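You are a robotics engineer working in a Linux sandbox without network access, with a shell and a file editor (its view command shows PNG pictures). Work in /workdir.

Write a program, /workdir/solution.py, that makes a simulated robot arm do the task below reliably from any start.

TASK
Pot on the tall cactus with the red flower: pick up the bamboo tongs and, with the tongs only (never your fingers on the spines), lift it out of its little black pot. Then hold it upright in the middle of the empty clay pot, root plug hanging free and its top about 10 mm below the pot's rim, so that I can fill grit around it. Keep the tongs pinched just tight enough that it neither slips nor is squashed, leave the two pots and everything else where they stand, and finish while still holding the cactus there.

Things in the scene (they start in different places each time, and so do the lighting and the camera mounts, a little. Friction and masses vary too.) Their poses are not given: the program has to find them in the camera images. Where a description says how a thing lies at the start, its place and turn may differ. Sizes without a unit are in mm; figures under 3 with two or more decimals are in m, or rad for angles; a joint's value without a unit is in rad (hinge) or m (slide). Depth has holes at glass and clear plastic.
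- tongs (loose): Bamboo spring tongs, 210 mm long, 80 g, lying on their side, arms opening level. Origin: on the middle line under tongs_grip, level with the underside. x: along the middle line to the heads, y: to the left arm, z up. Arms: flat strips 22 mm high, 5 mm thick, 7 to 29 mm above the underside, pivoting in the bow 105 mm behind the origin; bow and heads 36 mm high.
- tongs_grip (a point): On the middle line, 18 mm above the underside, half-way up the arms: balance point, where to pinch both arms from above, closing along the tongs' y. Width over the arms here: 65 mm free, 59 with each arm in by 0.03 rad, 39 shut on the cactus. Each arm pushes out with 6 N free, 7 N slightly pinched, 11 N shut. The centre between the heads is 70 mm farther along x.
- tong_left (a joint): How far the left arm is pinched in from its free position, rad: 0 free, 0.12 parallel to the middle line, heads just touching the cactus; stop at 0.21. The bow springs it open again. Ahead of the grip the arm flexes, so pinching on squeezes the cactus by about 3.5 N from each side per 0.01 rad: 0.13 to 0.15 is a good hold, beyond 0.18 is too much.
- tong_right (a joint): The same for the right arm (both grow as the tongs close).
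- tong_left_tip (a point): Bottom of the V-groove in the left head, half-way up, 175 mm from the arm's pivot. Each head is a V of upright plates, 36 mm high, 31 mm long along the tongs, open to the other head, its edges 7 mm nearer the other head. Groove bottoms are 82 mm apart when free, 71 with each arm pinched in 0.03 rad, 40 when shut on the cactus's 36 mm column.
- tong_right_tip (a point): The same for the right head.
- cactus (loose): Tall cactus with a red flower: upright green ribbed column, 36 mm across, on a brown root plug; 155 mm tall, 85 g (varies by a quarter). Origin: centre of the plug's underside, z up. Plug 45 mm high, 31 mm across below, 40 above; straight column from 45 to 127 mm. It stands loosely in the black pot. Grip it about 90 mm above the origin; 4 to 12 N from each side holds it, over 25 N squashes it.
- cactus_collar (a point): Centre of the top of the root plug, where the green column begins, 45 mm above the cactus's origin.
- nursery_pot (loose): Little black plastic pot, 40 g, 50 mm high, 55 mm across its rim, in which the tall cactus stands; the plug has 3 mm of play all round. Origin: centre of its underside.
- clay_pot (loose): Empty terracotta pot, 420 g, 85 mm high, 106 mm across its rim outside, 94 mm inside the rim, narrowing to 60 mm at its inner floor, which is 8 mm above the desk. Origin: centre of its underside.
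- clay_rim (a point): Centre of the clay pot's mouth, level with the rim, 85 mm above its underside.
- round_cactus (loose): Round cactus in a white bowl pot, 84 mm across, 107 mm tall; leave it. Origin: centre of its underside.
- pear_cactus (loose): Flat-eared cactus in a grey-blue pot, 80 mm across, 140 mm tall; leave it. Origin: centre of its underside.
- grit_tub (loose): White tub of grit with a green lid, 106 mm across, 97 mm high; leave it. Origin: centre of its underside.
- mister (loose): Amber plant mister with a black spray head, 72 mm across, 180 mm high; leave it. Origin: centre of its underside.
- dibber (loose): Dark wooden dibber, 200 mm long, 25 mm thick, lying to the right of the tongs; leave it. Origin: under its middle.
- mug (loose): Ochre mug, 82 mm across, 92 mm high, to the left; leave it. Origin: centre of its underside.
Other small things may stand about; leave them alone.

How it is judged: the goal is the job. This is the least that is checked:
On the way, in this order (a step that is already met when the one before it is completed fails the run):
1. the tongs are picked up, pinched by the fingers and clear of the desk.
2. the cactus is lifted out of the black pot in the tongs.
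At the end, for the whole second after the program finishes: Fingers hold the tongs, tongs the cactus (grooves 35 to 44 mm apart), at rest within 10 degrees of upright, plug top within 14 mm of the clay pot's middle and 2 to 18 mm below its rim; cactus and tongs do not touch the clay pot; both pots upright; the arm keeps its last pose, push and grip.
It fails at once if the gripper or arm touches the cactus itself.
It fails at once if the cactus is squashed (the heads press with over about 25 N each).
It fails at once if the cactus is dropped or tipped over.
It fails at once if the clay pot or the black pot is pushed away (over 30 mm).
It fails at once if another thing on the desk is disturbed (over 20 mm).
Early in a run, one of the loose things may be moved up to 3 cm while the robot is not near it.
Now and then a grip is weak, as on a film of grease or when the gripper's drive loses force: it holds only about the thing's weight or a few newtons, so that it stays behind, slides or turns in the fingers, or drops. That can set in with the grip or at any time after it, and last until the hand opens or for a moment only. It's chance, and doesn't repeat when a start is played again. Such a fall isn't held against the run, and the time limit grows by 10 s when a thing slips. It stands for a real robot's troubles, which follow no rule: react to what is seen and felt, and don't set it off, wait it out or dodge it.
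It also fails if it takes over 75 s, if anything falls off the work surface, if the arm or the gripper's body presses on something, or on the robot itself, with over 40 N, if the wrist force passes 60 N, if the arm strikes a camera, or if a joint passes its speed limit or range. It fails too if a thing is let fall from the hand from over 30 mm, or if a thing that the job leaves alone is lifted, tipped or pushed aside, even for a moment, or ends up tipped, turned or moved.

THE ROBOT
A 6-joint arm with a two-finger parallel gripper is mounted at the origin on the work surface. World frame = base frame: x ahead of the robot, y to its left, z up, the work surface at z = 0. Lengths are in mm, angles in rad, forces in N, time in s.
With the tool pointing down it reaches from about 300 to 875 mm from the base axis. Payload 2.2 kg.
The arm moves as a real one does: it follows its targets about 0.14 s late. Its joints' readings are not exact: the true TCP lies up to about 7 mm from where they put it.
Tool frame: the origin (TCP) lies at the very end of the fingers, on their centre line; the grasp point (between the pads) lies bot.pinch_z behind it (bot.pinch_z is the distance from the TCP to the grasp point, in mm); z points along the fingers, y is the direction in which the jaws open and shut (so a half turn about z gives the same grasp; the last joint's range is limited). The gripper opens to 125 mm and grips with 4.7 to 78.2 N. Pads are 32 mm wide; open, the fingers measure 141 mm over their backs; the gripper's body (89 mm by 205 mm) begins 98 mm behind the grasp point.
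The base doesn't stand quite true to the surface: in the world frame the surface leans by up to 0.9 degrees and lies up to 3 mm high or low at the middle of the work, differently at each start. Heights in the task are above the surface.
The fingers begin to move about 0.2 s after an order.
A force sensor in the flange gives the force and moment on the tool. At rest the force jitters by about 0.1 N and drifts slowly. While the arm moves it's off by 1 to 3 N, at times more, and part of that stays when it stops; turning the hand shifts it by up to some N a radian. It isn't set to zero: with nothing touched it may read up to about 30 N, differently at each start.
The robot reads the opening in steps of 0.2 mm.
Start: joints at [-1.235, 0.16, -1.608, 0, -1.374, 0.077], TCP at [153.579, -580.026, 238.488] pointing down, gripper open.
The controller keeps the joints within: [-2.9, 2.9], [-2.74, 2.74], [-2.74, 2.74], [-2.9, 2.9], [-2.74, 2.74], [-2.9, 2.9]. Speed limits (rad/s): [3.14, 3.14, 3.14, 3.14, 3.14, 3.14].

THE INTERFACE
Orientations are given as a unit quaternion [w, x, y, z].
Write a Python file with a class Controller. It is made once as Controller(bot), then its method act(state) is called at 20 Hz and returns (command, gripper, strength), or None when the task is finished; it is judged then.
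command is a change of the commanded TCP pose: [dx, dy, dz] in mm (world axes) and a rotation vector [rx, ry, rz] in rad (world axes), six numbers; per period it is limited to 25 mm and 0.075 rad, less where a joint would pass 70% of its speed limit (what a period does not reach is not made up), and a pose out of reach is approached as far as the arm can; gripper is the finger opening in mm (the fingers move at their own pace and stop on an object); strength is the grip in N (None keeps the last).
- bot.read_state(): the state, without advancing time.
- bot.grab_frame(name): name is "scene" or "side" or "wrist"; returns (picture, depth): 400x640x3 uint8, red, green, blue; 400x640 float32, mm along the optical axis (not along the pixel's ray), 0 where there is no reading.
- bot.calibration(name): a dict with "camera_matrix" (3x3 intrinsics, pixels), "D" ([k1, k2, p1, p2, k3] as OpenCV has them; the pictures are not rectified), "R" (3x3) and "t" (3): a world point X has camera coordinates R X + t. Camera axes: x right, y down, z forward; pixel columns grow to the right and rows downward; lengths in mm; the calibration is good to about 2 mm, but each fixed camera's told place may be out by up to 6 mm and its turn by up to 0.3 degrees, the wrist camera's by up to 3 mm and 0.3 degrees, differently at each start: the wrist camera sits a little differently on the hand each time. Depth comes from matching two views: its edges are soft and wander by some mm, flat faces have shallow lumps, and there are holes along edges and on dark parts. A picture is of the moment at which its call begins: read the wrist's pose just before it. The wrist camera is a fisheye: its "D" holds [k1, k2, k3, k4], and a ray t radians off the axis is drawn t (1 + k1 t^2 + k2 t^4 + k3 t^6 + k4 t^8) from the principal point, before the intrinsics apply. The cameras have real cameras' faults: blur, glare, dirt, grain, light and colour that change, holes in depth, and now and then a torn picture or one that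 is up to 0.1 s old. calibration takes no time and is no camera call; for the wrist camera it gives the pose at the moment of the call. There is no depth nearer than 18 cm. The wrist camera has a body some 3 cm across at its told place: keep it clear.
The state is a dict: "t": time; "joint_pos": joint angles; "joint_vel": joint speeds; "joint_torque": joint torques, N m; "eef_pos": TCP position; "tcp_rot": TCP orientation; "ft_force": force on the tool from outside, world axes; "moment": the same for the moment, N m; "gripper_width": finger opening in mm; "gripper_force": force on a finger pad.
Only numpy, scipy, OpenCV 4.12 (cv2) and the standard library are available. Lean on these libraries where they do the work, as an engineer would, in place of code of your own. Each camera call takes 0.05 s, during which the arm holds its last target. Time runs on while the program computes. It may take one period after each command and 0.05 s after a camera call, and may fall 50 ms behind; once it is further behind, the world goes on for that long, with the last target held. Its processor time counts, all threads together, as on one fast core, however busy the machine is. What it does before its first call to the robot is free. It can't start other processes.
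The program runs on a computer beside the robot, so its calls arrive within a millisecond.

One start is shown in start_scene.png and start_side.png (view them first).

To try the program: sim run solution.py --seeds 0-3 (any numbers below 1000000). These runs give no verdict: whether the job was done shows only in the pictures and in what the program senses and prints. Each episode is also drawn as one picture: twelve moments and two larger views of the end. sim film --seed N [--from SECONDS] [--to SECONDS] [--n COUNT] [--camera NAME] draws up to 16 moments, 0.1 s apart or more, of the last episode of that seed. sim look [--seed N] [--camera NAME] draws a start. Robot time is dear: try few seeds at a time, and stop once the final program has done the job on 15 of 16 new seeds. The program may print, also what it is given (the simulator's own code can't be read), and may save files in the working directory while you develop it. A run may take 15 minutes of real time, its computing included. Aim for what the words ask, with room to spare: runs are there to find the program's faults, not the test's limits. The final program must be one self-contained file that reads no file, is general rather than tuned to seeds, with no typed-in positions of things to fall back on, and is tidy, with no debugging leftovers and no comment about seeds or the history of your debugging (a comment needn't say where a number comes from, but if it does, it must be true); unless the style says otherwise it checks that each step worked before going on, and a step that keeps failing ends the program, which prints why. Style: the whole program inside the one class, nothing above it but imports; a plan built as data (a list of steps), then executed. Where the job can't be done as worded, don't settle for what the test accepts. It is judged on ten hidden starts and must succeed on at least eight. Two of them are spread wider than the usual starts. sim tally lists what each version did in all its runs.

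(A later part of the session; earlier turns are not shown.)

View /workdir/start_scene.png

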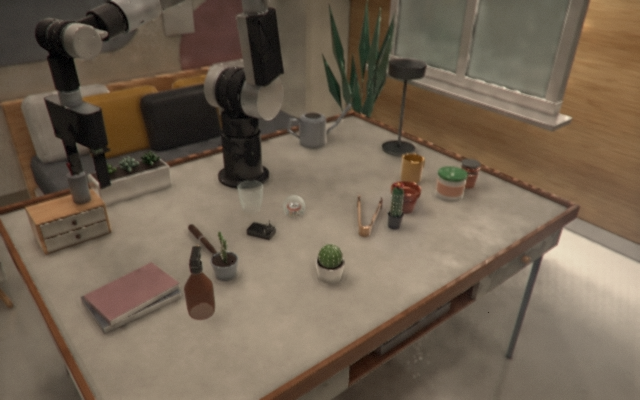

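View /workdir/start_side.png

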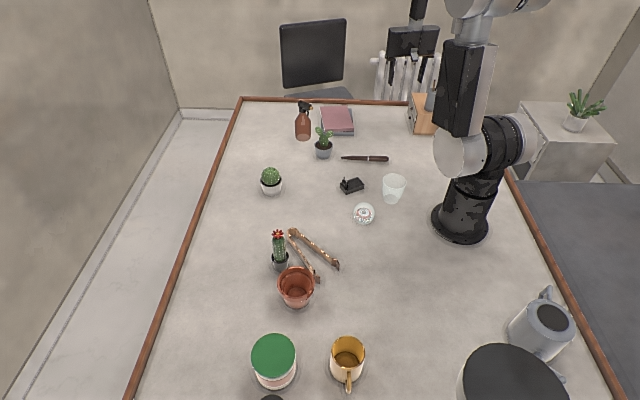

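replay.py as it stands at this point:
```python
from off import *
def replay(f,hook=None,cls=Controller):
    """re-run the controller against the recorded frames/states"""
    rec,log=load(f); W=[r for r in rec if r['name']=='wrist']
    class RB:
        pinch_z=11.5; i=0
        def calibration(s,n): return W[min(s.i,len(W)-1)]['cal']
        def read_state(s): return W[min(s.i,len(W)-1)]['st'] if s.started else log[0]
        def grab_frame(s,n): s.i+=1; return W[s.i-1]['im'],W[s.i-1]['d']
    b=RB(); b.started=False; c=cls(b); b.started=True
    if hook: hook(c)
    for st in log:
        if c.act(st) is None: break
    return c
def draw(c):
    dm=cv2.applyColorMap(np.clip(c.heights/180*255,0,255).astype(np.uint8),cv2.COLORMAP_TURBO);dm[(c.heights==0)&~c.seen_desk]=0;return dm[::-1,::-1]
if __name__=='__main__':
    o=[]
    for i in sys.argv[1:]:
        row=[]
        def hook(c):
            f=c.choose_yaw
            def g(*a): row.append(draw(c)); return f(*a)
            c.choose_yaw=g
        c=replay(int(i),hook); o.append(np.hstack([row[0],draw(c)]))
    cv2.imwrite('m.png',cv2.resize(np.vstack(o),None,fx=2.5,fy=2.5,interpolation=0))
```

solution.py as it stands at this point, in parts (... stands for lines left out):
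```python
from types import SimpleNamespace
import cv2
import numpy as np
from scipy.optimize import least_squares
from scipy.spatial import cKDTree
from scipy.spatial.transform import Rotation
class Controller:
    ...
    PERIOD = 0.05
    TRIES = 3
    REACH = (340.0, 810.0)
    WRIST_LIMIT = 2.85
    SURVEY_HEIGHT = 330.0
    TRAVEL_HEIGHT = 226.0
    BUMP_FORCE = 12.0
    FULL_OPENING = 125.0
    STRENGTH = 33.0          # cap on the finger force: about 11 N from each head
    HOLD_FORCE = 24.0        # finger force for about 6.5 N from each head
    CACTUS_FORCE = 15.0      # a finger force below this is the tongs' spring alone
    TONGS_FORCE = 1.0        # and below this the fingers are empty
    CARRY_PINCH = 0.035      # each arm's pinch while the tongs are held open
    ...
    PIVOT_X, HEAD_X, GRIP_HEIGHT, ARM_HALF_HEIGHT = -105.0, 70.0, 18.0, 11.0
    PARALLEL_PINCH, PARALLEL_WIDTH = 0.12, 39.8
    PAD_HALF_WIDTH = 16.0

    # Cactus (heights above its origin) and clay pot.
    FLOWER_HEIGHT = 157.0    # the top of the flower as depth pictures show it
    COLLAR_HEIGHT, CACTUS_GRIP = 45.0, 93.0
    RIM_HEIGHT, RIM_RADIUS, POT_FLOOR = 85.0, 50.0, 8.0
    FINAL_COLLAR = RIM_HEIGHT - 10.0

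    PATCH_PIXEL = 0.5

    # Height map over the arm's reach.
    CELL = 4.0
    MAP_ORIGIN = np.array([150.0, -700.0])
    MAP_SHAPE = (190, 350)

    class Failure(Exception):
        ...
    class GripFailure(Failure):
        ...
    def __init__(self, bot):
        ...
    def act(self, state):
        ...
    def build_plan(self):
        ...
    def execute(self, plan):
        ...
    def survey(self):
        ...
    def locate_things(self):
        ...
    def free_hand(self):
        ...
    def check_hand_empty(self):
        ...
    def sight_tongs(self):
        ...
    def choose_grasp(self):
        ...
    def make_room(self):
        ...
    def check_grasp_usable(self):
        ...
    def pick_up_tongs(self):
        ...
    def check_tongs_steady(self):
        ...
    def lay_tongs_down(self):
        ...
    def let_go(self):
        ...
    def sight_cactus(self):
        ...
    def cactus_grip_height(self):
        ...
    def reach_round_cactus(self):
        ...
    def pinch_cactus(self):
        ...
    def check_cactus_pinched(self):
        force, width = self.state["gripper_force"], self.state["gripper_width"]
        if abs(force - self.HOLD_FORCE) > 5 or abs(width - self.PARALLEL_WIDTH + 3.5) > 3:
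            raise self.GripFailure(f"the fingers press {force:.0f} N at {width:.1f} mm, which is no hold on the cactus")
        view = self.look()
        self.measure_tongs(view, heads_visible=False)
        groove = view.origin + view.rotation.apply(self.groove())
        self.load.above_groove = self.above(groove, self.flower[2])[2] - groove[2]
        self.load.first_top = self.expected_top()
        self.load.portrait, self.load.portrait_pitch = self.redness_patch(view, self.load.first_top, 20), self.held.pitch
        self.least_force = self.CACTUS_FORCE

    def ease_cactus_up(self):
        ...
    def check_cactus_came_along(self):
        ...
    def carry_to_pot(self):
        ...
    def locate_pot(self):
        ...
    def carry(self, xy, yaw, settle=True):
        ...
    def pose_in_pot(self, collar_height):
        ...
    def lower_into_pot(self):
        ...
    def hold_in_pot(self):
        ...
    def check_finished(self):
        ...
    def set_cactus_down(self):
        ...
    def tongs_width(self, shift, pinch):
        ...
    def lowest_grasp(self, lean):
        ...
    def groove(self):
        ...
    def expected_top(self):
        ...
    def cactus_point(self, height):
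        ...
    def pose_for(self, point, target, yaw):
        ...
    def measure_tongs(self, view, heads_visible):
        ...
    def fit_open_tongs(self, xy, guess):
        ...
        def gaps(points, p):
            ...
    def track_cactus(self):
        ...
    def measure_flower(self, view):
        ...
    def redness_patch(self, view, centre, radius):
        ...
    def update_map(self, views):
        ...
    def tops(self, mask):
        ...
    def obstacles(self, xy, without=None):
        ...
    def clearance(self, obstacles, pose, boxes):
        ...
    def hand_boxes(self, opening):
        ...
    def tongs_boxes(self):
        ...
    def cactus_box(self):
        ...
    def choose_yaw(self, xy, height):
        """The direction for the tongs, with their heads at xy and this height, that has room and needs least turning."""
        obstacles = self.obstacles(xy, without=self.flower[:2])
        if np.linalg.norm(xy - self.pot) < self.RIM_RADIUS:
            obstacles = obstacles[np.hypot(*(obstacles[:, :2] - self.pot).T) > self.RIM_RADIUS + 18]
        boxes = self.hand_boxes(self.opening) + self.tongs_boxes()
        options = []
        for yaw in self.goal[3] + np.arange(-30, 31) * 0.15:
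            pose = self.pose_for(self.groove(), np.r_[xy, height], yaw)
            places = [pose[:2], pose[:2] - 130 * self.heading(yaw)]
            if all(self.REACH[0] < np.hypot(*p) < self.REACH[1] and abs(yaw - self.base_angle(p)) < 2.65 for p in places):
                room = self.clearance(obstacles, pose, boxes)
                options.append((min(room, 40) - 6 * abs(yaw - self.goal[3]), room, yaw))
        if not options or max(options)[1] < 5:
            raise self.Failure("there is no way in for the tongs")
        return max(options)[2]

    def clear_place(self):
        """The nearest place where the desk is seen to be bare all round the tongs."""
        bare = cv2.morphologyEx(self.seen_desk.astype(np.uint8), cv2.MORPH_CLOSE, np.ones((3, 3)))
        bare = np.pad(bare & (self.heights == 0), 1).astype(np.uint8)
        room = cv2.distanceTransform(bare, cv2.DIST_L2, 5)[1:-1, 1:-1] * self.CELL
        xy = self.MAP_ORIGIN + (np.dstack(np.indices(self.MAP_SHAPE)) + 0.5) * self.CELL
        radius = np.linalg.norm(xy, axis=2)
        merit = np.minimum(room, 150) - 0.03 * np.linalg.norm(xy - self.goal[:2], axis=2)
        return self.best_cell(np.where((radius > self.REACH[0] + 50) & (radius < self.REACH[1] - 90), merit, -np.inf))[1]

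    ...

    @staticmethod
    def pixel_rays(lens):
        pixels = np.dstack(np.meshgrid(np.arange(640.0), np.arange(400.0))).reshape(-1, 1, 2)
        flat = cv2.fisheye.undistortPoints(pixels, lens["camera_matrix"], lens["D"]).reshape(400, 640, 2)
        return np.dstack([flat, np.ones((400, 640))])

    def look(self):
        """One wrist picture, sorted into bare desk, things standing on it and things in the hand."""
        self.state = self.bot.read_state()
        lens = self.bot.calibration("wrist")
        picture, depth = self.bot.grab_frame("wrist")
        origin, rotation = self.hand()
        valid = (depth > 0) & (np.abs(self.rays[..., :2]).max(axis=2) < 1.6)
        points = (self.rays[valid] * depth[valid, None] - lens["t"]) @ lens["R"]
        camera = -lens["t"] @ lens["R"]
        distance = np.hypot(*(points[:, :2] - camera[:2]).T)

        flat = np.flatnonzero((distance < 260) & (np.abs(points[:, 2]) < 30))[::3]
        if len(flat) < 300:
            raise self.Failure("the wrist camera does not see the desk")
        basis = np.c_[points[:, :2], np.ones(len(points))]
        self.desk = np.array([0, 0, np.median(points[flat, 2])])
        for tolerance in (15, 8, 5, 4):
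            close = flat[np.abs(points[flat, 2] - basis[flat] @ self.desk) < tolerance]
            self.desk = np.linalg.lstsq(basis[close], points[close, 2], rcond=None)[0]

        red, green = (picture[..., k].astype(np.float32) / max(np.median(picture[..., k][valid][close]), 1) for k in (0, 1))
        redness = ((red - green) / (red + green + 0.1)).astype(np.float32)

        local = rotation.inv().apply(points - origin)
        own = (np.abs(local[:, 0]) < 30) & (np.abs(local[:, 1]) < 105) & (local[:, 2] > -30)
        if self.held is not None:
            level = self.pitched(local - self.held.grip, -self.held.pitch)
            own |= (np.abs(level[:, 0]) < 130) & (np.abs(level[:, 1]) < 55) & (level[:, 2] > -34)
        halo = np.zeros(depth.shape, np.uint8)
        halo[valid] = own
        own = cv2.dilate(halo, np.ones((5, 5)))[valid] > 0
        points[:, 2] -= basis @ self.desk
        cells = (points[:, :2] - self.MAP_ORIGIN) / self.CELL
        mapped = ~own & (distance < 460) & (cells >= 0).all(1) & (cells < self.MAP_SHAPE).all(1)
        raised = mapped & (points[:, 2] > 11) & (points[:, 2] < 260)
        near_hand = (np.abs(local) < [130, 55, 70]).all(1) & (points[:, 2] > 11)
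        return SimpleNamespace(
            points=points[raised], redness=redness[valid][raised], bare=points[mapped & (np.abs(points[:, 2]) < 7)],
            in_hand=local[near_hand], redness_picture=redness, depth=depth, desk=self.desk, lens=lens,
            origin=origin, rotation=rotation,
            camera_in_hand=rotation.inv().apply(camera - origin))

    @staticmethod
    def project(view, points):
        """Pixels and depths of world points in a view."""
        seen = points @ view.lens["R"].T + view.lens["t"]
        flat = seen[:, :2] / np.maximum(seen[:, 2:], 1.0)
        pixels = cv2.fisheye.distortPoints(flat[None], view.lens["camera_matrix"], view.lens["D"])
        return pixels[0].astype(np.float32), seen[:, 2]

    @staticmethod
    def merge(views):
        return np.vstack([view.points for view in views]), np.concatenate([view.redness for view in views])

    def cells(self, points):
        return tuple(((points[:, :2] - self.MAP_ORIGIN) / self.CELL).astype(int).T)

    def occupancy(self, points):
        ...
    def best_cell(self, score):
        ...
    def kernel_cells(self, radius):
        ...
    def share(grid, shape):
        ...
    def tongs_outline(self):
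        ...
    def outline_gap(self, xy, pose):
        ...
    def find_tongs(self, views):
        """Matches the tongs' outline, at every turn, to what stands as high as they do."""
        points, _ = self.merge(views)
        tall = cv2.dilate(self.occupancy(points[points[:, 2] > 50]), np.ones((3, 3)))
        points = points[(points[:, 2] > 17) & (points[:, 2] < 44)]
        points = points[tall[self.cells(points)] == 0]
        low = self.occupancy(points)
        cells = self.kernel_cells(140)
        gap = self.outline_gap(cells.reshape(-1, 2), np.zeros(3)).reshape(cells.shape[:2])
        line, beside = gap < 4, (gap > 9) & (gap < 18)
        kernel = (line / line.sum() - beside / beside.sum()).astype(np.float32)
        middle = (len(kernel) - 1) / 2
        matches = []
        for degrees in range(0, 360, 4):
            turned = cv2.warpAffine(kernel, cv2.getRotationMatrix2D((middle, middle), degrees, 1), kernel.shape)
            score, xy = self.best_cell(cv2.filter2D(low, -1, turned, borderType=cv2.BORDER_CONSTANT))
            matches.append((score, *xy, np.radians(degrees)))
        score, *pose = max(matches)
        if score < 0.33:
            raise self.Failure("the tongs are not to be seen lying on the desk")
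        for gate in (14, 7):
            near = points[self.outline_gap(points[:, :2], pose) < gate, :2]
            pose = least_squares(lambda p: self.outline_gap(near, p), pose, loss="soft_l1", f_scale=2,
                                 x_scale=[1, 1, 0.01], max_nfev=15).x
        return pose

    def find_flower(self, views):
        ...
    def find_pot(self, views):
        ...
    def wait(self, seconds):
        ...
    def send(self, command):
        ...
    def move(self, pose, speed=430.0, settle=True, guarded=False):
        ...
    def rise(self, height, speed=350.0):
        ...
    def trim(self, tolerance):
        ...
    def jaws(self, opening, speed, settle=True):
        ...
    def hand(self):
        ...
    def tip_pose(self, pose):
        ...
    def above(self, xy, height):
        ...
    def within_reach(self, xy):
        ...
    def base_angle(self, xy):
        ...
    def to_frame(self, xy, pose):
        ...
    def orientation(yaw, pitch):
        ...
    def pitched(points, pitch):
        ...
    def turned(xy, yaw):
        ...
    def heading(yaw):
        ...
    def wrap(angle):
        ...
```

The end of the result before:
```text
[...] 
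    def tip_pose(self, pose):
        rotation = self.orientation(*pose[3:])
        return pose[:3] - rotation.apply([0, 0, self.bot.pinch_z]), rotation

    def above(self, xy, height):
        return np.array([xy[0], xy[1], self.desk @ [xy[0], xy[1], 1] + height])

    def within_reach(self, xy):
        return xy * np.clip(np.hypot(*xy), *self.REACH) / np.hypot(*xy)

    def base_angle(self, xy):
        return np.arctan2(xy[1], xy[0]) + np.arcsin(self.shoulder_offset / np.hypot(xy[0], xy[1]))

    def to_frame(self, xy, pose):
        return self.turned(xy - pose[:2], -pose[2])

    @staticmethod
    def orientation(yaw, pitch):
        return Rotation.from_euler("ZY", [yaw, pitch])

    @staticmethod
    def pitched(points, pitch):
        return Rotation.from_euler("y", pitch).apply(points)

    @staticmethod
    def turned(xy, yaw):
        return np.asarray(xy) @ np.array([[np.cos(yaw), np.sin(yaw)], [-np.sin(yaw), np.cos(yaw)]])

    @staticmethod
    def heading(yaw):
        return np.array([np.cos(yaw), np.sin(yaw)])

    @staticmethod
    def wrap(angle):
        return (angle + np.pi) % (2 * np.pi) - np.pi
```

```bash
cd /workdir; python3 - <<'E'
import re
s=open('solution.py').read()
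def rep(a,b):
    global s
    assert s.count(a)==1,(s.count(a),a); s=s.replace(a,b)
def func(name,new):
    global s
    m=re.search(r'    def %s\(.*?(?=\n    (?:def |@|# ---))'%name,s,re.S); assert m,name
    s=s[:m.start()]+new.strip('\n')+'\n'+s[m.end():]
rep("score < 0.33","score < 0.42")
rep("    PATCH_PIXEL = 0.5\n","    PATCH_PIXEL = 0.5        # pixel size of the flower's rectified portrait\n")
func('look','''
    def look(self):
        """One wrist picture, sorted into bare desk, things standing on it and things in the hand."""
        self.state = self.bot.read_state()
        lens = self.bot.calibration("wrist")
        picture, depth = self.bot.grab_frame("wrist")
        origin, rotation = self.hand()
        valid = (depth > 0) & (np.abs(self.rays[..., :2]).max(axis=2) < 1.6)
        points = (self.rays[valid] * depth[valid, None] - lens["t"]) @ lens["R"]
        local = rotation.inv().apply(points - origin)
        camera = -lens["t"] @ lens["R"]
        distance = np.hypot(*(points[:, :2] - camera[:2]).T)

        on_desk = self.fit_desk(points, distance < 260)
        points[:, 2] -= points[:, :2] @ self.desk[:2] + self.desk[2]
        white = np.maximum(np.median(picture[valid][on_desk], axis=0), 1)
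        red, green = picture[..., 0] / white[0], picture[..., 1] / white[1]
        redness = ((red - green) / (red + green + 0.1)).astype(np.float32)

        own = np.zeros(depth.shape, np.uint8)
        own[valid] = self.belongs_to_hand(local)
        foreign = cv2.dilate(own, np.ones((5, 5)))[valid] == 0
        cells = (points[:, :2] - self.MAP_ORIGIN) / self.CELL
        mapped = foreign & (distance < 460) & (cells >= 0).all(1) & (cells < self.MAP_SHAPE).all(1)
        raised = (points[:, 2] > 11) & (points[:, 2] < 260)
        near_hand = (np.abs(local) < [130, 55, 70]).all(1) & (points[:, 2] > 11)
        return SimpleNamespace(
            points=points[mapped & raised], redness=redness[valid][mapped & raised],
            bare=points[mapped & (np.abs(points[:, 2]) < 7)], in_hand=local[near_hand],
            redness_picture=redness, depth=depth, desk=self.desk, lens=lens,
            origin=origin, rotation=rotation, camera_in_hand=rotation.inv().apply(camera - origin))

    def fit_desk(self, points, near):
        """Fits the desk's plane to the near points and returns the indices of those on it."""
        low = np.flatnonzero(near & (np.abs(points[:, 2]) < 30))[::3]
        if len(low) < 300:
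            raise self.Failure("the wrist camera does not see the desk")
        basis, z = np.c_[points[low, :2], np.ones(len(low))], points[low, 2]
        self.desk = np.array([0, 0, np.median(z)])
        for tolerance in (15, 8, 5, 4):
            close = np.abs(z - basis @ self.desk) < tolerance
            self.desk = np.linalg.lstsq(basis[close], z[close], rcond=None)[0]
        return low[close]

    def belongs_to_hand(self, local):
        """Which points of the hand's frame are the fingers or the tongs in them."""
        own = (np.abs(local[:, 0]) < 30) & (np.abs(local[:, 1]) < 105) & (local[:, 2] > -30)
        if self.held is not None:
            level = self.pitched(local - self.held.grip, -self.held.pitch)
            own |= (np.abs(level[:, 0]) < 130) & (np.abs(level[:, 1]) < 55) & (level[:, 2] > -34)
        return own
''')
rep('''        """The direction for the tongs, with their heads at xy and this height, that has room and needs least turning."""''','''        """A direction for the tongs, heads at xy and this height, that has room and needs little turning."""''')
rep('''            if all(self.REACH[0] < np.hypot(*p) < self.REACH[1] and abs(yaw - self.base_angle(p)) < 2.65 for p in places):''','''            if all(self.REACH[0] < np.hypot(*place) < self.REACH[1]
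                   and abs(yaw - self.base_angle(place)) < self.WRIST_LIMIT - 0.2 for place in places):''')
rep('''        return self.best_cell(np.where((radius > self.REACH[0] + 50) & (radius < self.REACH[1] - 90), merit, -np.inf))[1]''','''        handy = (radius > self.REACH[0] + 50) & (radius < self.REACH[1] - 90)
        return self.best_cell(np.where(handy, merit, -np.inf))[1]''')
rep('''        self.load.portrait, self.load.portrait_pitch = self.redness_patch(view, self.load.first_top, 20), self.held.pitch
''','''        self.load.portrait = self.redness_patch(view, self.load.first_top, 20)
        self.load.portrait_pitch = self.held.pitch
''')
open('solution.py','w').write(s)
E
awk 'length>120{print FILENAME":"NR": "length}' solution.py; sed -n '/def pinch_cactus/,/def tongs_boxes/p' solution.py; python3 replay.py 9 10 12
```

```text
solution.py:417: 122
    def pinch_cactus(self):
        """Closes the tongs until the finger force shows the wanted squeeze."""
        self.load = SimpleNamespace(stand=self.goal.copy(), clear_of_stand=False, offset=np.zeros(3))
        yield from self.jaws(self.PARALLEL_WIDTH + 5, speed=45, settle=False)
        yield from self.jaws(self.PARALLEL_WIDTH - 3.5, speed=18)
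        for _ in range(3):
            shortfall = self.HOLD_FORCE - self.state["gripper_force"]
            if abs(shortfall) < 2.0:
                break
            yield from self.jaws(max(self.opening - shortfall / 4, self.PARALLEL_WIDTH - 6), speed=18)

    def check_cactus_pinched(self):
        force, width = self.state["gripper_force"], self.state["gripper_width"]
        if abs(force - self.HOLD_FORCE) > 5 or abs(width - self.PARALLEL_WIDTH + 3.5) > 3:
            raise self.GripFailure(f"the fingers press {force:.0f} N at {width:.1f} mm, which is no hold on the cactus")
        view = self.look()
        self.measure_tongs(view, heads_visible=False)
        groove = view.origin + view.rotation.apply(self.groove())
        self.load.above_groove = self.above(groove, self.flower[2])[2] - groove[2]
        self.load.first_top = self.expected_top()
        self.load.portrait = self.redness_patch(view, self.load.first_top, 20)
        self.load.portrait_pitch = self.held.pitch
        self.least_force = self.CACTUS_FORCE

    def ease_cactus_up(self):
        yield from self.move(self.goal + [0, 0, 12, 0, 0], speed=50)

    def check_cactus_came_along(self):
        self.track_cactus()
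        lag = np.linalg.norm(self.cactus_point(self.FLOWER_HEIGHT) - self.load.first_top)
        if lag > 5:
            raise self.GripFailure(f"the cactus stayed {lag:.0f} mm behind the hand")

    def carry_to_pot(self):
        """Stops just short of the pot, where the cactus does not hide the rim."""
        yaw = self.choose_yaw(self.pot, self.FINAL_COLLAR + self.CACTUS_GRIP - self.COLLAR_HEIGHT)
        back, aside = [(80, -10), (100, -40), (110, 15)][self.attempt]
        back += min(220 * max(self.held.pitch, 0), 60)
        yield from self.carry(self.pot + self.turned([-back, aside], yaw), yaw)

    def locate_pot(self):
        views = [self.track_cactus(), self.look()]
        self.pot = self.find_pot(views)
        self.update_map(views)

    def carry(self, xy, yaw, settle=True):
        """Takes the cactus over xy, just high enough to clear the clay pot and all that is on the way."""
        end = self.pose_for(self.cactus_point(0), self.above(xy, self.RIM_HEIGHT + 22), yaw)
        start = np.r_[self.goal[:2], end[2], self.goal[3:]]
        boxes = self.hand_boxes(self.opening) + self.tongs_boxes() + [self.cactus_box()]
        lift = 0.0
        for pose in np.linspace(start, end, 14):
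            obstacles = self.obstacles(pose[:2], without=self.flower[:2])
            pose[2] -= self.above(pose, 0)[2]
            while lift < 110 and self.clearance(obstacles, pose + [0, 0, lift, 0, 0], boxes) < 18:
                lift += 10
        start[2] = end[2] = end[2] + lift
        if start[2] > self.goal[2]:
            yield from self.move(start, speed=200, settle=False)
        self.load.clear_of_stand = True
        yield from self.move(end, speed=330, settle=settle)

    def pose_in_pot(self, collar_height):
        collar = self.cactus_point(self.COLLAR_HEIGHT)
        return self.pose_for(collar, self.above(self.pot, collar_height), self.goal[3])

    def lower_into_pot(self):
        yield from self.carry(self.pot, self.goal[3], settle=False)
        yield from self.move(self.pose_in_pot(self.FINAL_COLLAR), speed=130, guarded=True)

    def hold_in_pot(self):
        """Corrects for what the last look showed and lets the arm come to rest."""
        wanted = self.pose_in_pot(self.FINAL_COLLAR)
        yield from self.move(wanted, speed=60, guarded=True)
        yield from self.trim(1.5)

    def check_finished(self):
        before = self.cactus_point(self.FLOWER_HEIGHT)
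        self.track_cactus()
        creep = np.linalg.norm(self.cactus_point(self.FLOWER_HEIGHT) - before)
        if creep > 2.5 and self.attempt:
            raise self.GripFailure("the cactus keeps slipping")
        origin, rotation = self.hand()
        error = origin + rotation.apply(self.cactus_point(self.COLLAR_HEIGHT)) - self.above(
            self.pot, self.FINAL_COLLAR)
        tilt = abs(self.goal[4] + self.held.pitch)
        if creep > 2.5 or np.linalg.norm(error) > 4 or tilt > 0.05:
            raise self.Failure(f"the plug is {np.linalg.norm(error):.0f} mm off its place and leans {tilt:.2f} rad")

    def set_cactus_down(self):
        """Puts the cactus back where it stood or, once clear of that, on the clay pot's floor."""
        if self.state["gripper_force"] < self.CACTUS_FORCE:
            self.flower[:2] = self.goal[:2] + self.HEAD_X * self.heading(self.goal[3])
        elif self.load.clear_of_stand:
            view = self.look()
            self.measure_tongs(view, heads_visible=False)
            self.measure_flower(view)
            standing = self.POT_FLOOR + self.COLLAR_HEIGHT + 1
            if np.linalg.norm(self.pose_in_pot(standing)[:2] - self.goal[:2]) > 25:
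                yaw = self.choose_yaw(self.pot, self.POT_FLOOR + self.CACTUS_GRIP)
                yield from self.carry(self.pot, yaw, settle=False)
            low = self.pose_in_pot(standing)
            low[2] = max(low[2], self.above(self.pot, self.RIM_HEIGHT + self.lowest_grasp(low[4]) - 3)[2])
            yield from self.move(low, speed=100, guarded=True)
            self.flower = np.r_[self.pot, self.POT_FLOOR + self.FLOWER_HEIGHT]
        else:
            yield from self.move(self.load.stand, speed=60, guarded=True)
        self.load = None
        yield from self.jaws(self.tongs_width(self.grasp.shift, self.CARRY_PINCH), speed=30)

    # ------------------------------------------------------------------ what the hand holds

    def tongs_width(self, shift, pinch):
        """Finger opening that pinches the arms in by this much with the pads `shift` ahead of the grip point."""
        lever = shift + self.PAD_HALF_WIDTH - self.PIVOT_X
        return self.PARALLEL_WIDTH + 2 * lever * (self.PARALLEL_PINCH - pinch)

    def lowest_grasp(self, lean):
        """Height of the grasp point that keeps the corners of leaning fingers about 6 mm off the desk."""
        return self.GRIP_HEIGHT + 13 * abs(np.sin(lean))

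    def groove(self):
        """The centre between the heads, in the hand's frame."""
        return self.held.grip + self.pitched([self.HEAD_X, 0, 0], self.held.pitch)

    def expected_top(self):
        return self.groove() + self.pitched([0, 0, self.load.above_groove], self.held.pitch)

    def cactus_point(self, height):
        """The point of the cactus's axis at this height above its origin, in the hand's frame."""
        return self.expected_top() + self.load.offset + self.pitched([0, 0, height - self.FLOWER_HEIGHT], self.held.pitch)

    def pose_for(self, point, target, yaw):
        """The hand pose that levels the tongs and brings a point of the hand's frame to the target."""
        pitch = -self.held.pitch
        return np.r_[target - self.orientation(yaw, pitch).apply(point), yaw, pitch]

    def measure_tongs(self, view, heads_visible):
        """Updates the tongs' place in the hand and tells whether they were seen there.

        The arms' top edges give pitch and height; the heads, when not hidden, give the rest.
        """
        x, y, z = view.in_hand.T
        spread = max(self.state["gripper_width"] - self.PARALLEL_WIDTH, 0) / 2
        middle = self.PARALLEL_WIDTH / 2 - 2.5 + spread * (x - self.PIVOT_X) / (self.PAD_HALF_WIDTH - self.PIVOT_X)
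        on_arm = (x > -60) & (x < 45) & (np.abs(np.abs(y - self.held.grip[1]) - middle) < 6)
        x, z = x[on_arm], z[on_arm]
        pitches = np.radians(np.arange(-40, 65, 0.5))
        levels = np.outer(np.sin(pitches), x) + np.outer(np.cos(pitches), z)
        counts = np.array([np.histogram(level, bins=120, range=(-30, 30))[0] for level in levels], np.float32)
        counts = cv2.blur(counts, (3, 1))
        row, column = np.unravel_index(np.argmax(counts), counts.shape)
        edge = np.abs(levels[row] - (column * 0.5 - 29.75)) < 1.5
        if edge.sum() < 40 or x[edge].std() < 9 * np.cos(pitches[row]):
            return False
        slope, intercept = np.polyfit(x[edge], z[edge], 1)
        pitch = -np.arctan(slope)
        grip = self.pitched(self.held.grip, -self.held.pitch)
        grip[2] = intercept * np.cos(pitch) - self.ARM_HALF_HEIGHT
        if heads_visible:
            level = self.pitched(view.in_hand, -pitch) - [0, 0, grip[2]]
            grip[:2] = self.fit_open_tongs(level[np.abs(level[:, 2]) < 19, :2], grip[:2])
        self.held.grip, self.held.pitch = self.pitched(grip, pitch), pitch
        return True

    def fit_open_tongs(self, xy, guess):
        """Where the grip point is, by fitting the outline with its spread left free."""
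        def gaps(points, p):
            along, across = self.to_frame(points, p).T
            return self.outline.query(np.c_[along, np.abs(across) + p[3] + p[4] * (along - self.PIVOT_X)])[0]

        start = np.r_[guess, 0, 0, self.CARRY_PINCH]
        xy = xy[(gaps(xy, start) < 10) & (np.abs(xy[:, 0]) > 22)]
        if np.sum(xy[:, 0] > guess[0] + 56) < 12:
            return guess
        fits = [least_squares(lambda p: gaps(xy, p), start + [shift, 0, 0, 0, 0], loss="soft_l1",
                              x_scale=[1, 1, 0.01, 1, 0.01], max_nfev=15) for shift in (0, 12)]
        return min(fits, key=lambda fit: fit.cost).x[:2]

    def track_cactus(self):
        """Updates the cactus's place in the hand from a new view, which it returns."""
        for _ in range(self.TRIES):
            view = self.look()
            tongs_seen = self.measure_tongs(view, heads_visible=False)
            if self.measure_flower(view) or tongs_seen:
                break
        else:
            raise self.GripFailure("neither the tongs nor the flower are where the hand held them")
        return view

    def measure_flower(self, view):
        """Updates how far the flower has left its place over the groove and tells whether it was seen.

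        It is matched to its portrait on planes ever farther from the camera: its size tells its drop.
        """
        if abs(self.held.pitch - self.load.portrait_pitch) > 0.4:
            return False
        expected, camera = self.expected_top(), view.camera_in_hand
        radius = len(self.load.portrait) // 2
        mask = cv2.circle(np.zeros(self.load.portrait.shape, np.uint8), (radius, radius), radius, 1, -1)
        matches = {}
        for drop in range(-6, 31, 2):
            centre = expected + (expected - camera) * drop / (camera[2] - expected[2])
            scores = cv2.matchTemplate(self.redness_patch(view, centre, 34), self.load.portrait,
                                       cv2.TM_CCOEFF_NORMED, mask=mask)
            _, score, _, (column, row) = cv2.minMaxLoc(np.nan_to_num(scores, posinf=0, neginf=0))
            shift = (np.array([row, column]) - len(scores) // 2) * self.PATCH_PIXEL
            matches[drop] = score - 0.004 * (drop != 0), centre + np.r_[shift, 0] - expected
        score, offset = max(matches.values(), key=lambda match: match[0])
        if score < 0.6:
            return False
        self.load.offset = offset if np.linalg.norm(offset) > 4.5 else np.zeros(3)
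        return True

    def redness_patch(self, view, centre, radius):
        """The picture's redness on a square across the hand, round a point of the hand's frame."""
        span = np.linspace(-radius, radius, round(2 * radius / self.PATCH_PIXEL) + 1)
        plane = np.dstack(np.meshgrid(span, span, [0.0], indexing="ij")).reshape(-1, 3) + centre
        pixels, _ = self.project(view, view.rotation.apply(plane) + view.origin)
        patch = cv2.remap(view.redness_picture, pixels.reshape(len(span), len(span), 2), None, cv2.INTER_LINEAR)
        return cv2.GaussianBlur(patch, (0, 0), 1.2)

    # ------------------------------------------------------------------ room to move

    def update_map(self, views):
        """Forgets the tops that a view sees straight through and adds what it shows, other than the tongs."""
        for view in views:
            cells, tops = self.tops(self.heights > 0)
            if len(tops):
                tops[:, 2] += tops[:, :2] @ view.desk[:2] + view.desk[2] - 3
                pixels, depths = self.project(view, tops)
                nearest = cv2.remap(cv2.erode(view.depth, np.ones((2, 2))), pixels[None], None, cv2.INTER_NEAREST)[0]
                self.heights[tuple(cells[(depths > 50) & (nearest > depths + 10)].T)] = 0
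            points = view.points
            points = points[cKDTree(points).query(points, k=4, distance_upper_bound=8)[0][:, -1] < 8]
            np.maximum.at(self.heights, self.cells(points), points[:, 2])
            self.seen_desk[self.cells(view.bare)] = True
        if self.held is None:
            cells, tops = self.tops((self.heights > 0) & (self.heights < 45))
            self.heights[tuple(cells[self.outline_gap(tops[:, :2], self.tongs) < 12].T)] = 0
        _, labels, stats, _ = cv2.connectedComponentsWithStats((self.heights > 0).astype(np.uint8))
        self.heights[stats[labels, cv2.CC_STAT_AREA] < 6] = 0

    def tops(self, mask):
        cells = np.argwhere(mask)
        return cells, np.c_[self.MAP_ORIGIN + (cells + 0.5) * self.CELL, self.heights[mask]]

    def obstacles(self, xy, without=None):
        """Points that fill the mapped things near xy, leaving out the small thing standing at `without`."""
        _, tops = self.tops(self.heights > 0)
        tops = tops[np.hypot(*(tops[:, :2] - xy).T) < 260]
        if without is not None:
            tops = tops[np.hypot(*(tops[:, :2] - without).T) > 42]
        return np.vstack([tops[tops[:, 2] > depth] - [0, 0, depth] for depth in range(0, 200, 20)])

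    def clearance(self, obstacles, pose, boxes):
        """Least distance from the obstacles to boxes of the hand's frame; the pose's z is a height."""
        local = self.orientation(*pose[3:]).inv().apply(obstacles - pose[:3])
        return min(np.linalg.norm(local - np.clip(local, low, high), axis=1).min(initial=100) for low, high in boxes)

    def hand_boxes(self, opening):
        back = opening / 2 + 8
        return [([-16, -back, -self.bot.pinch_z], [16, back, 98]),      # fingers
                ([-20, -back - 18, 50], [20, back + 18, 98]),           # their roots
                ([-44.5, -102.5, 98], [44.5, 102.5, 300]),              # gripper body
                ([44.5, -40, 170], [103, 40, 300])]                     # camera

    def tongs_boxes(self):
26.9 s: holding the cactus in the clay pot.
29.5 s: holding the cactus in the clay pot.
```

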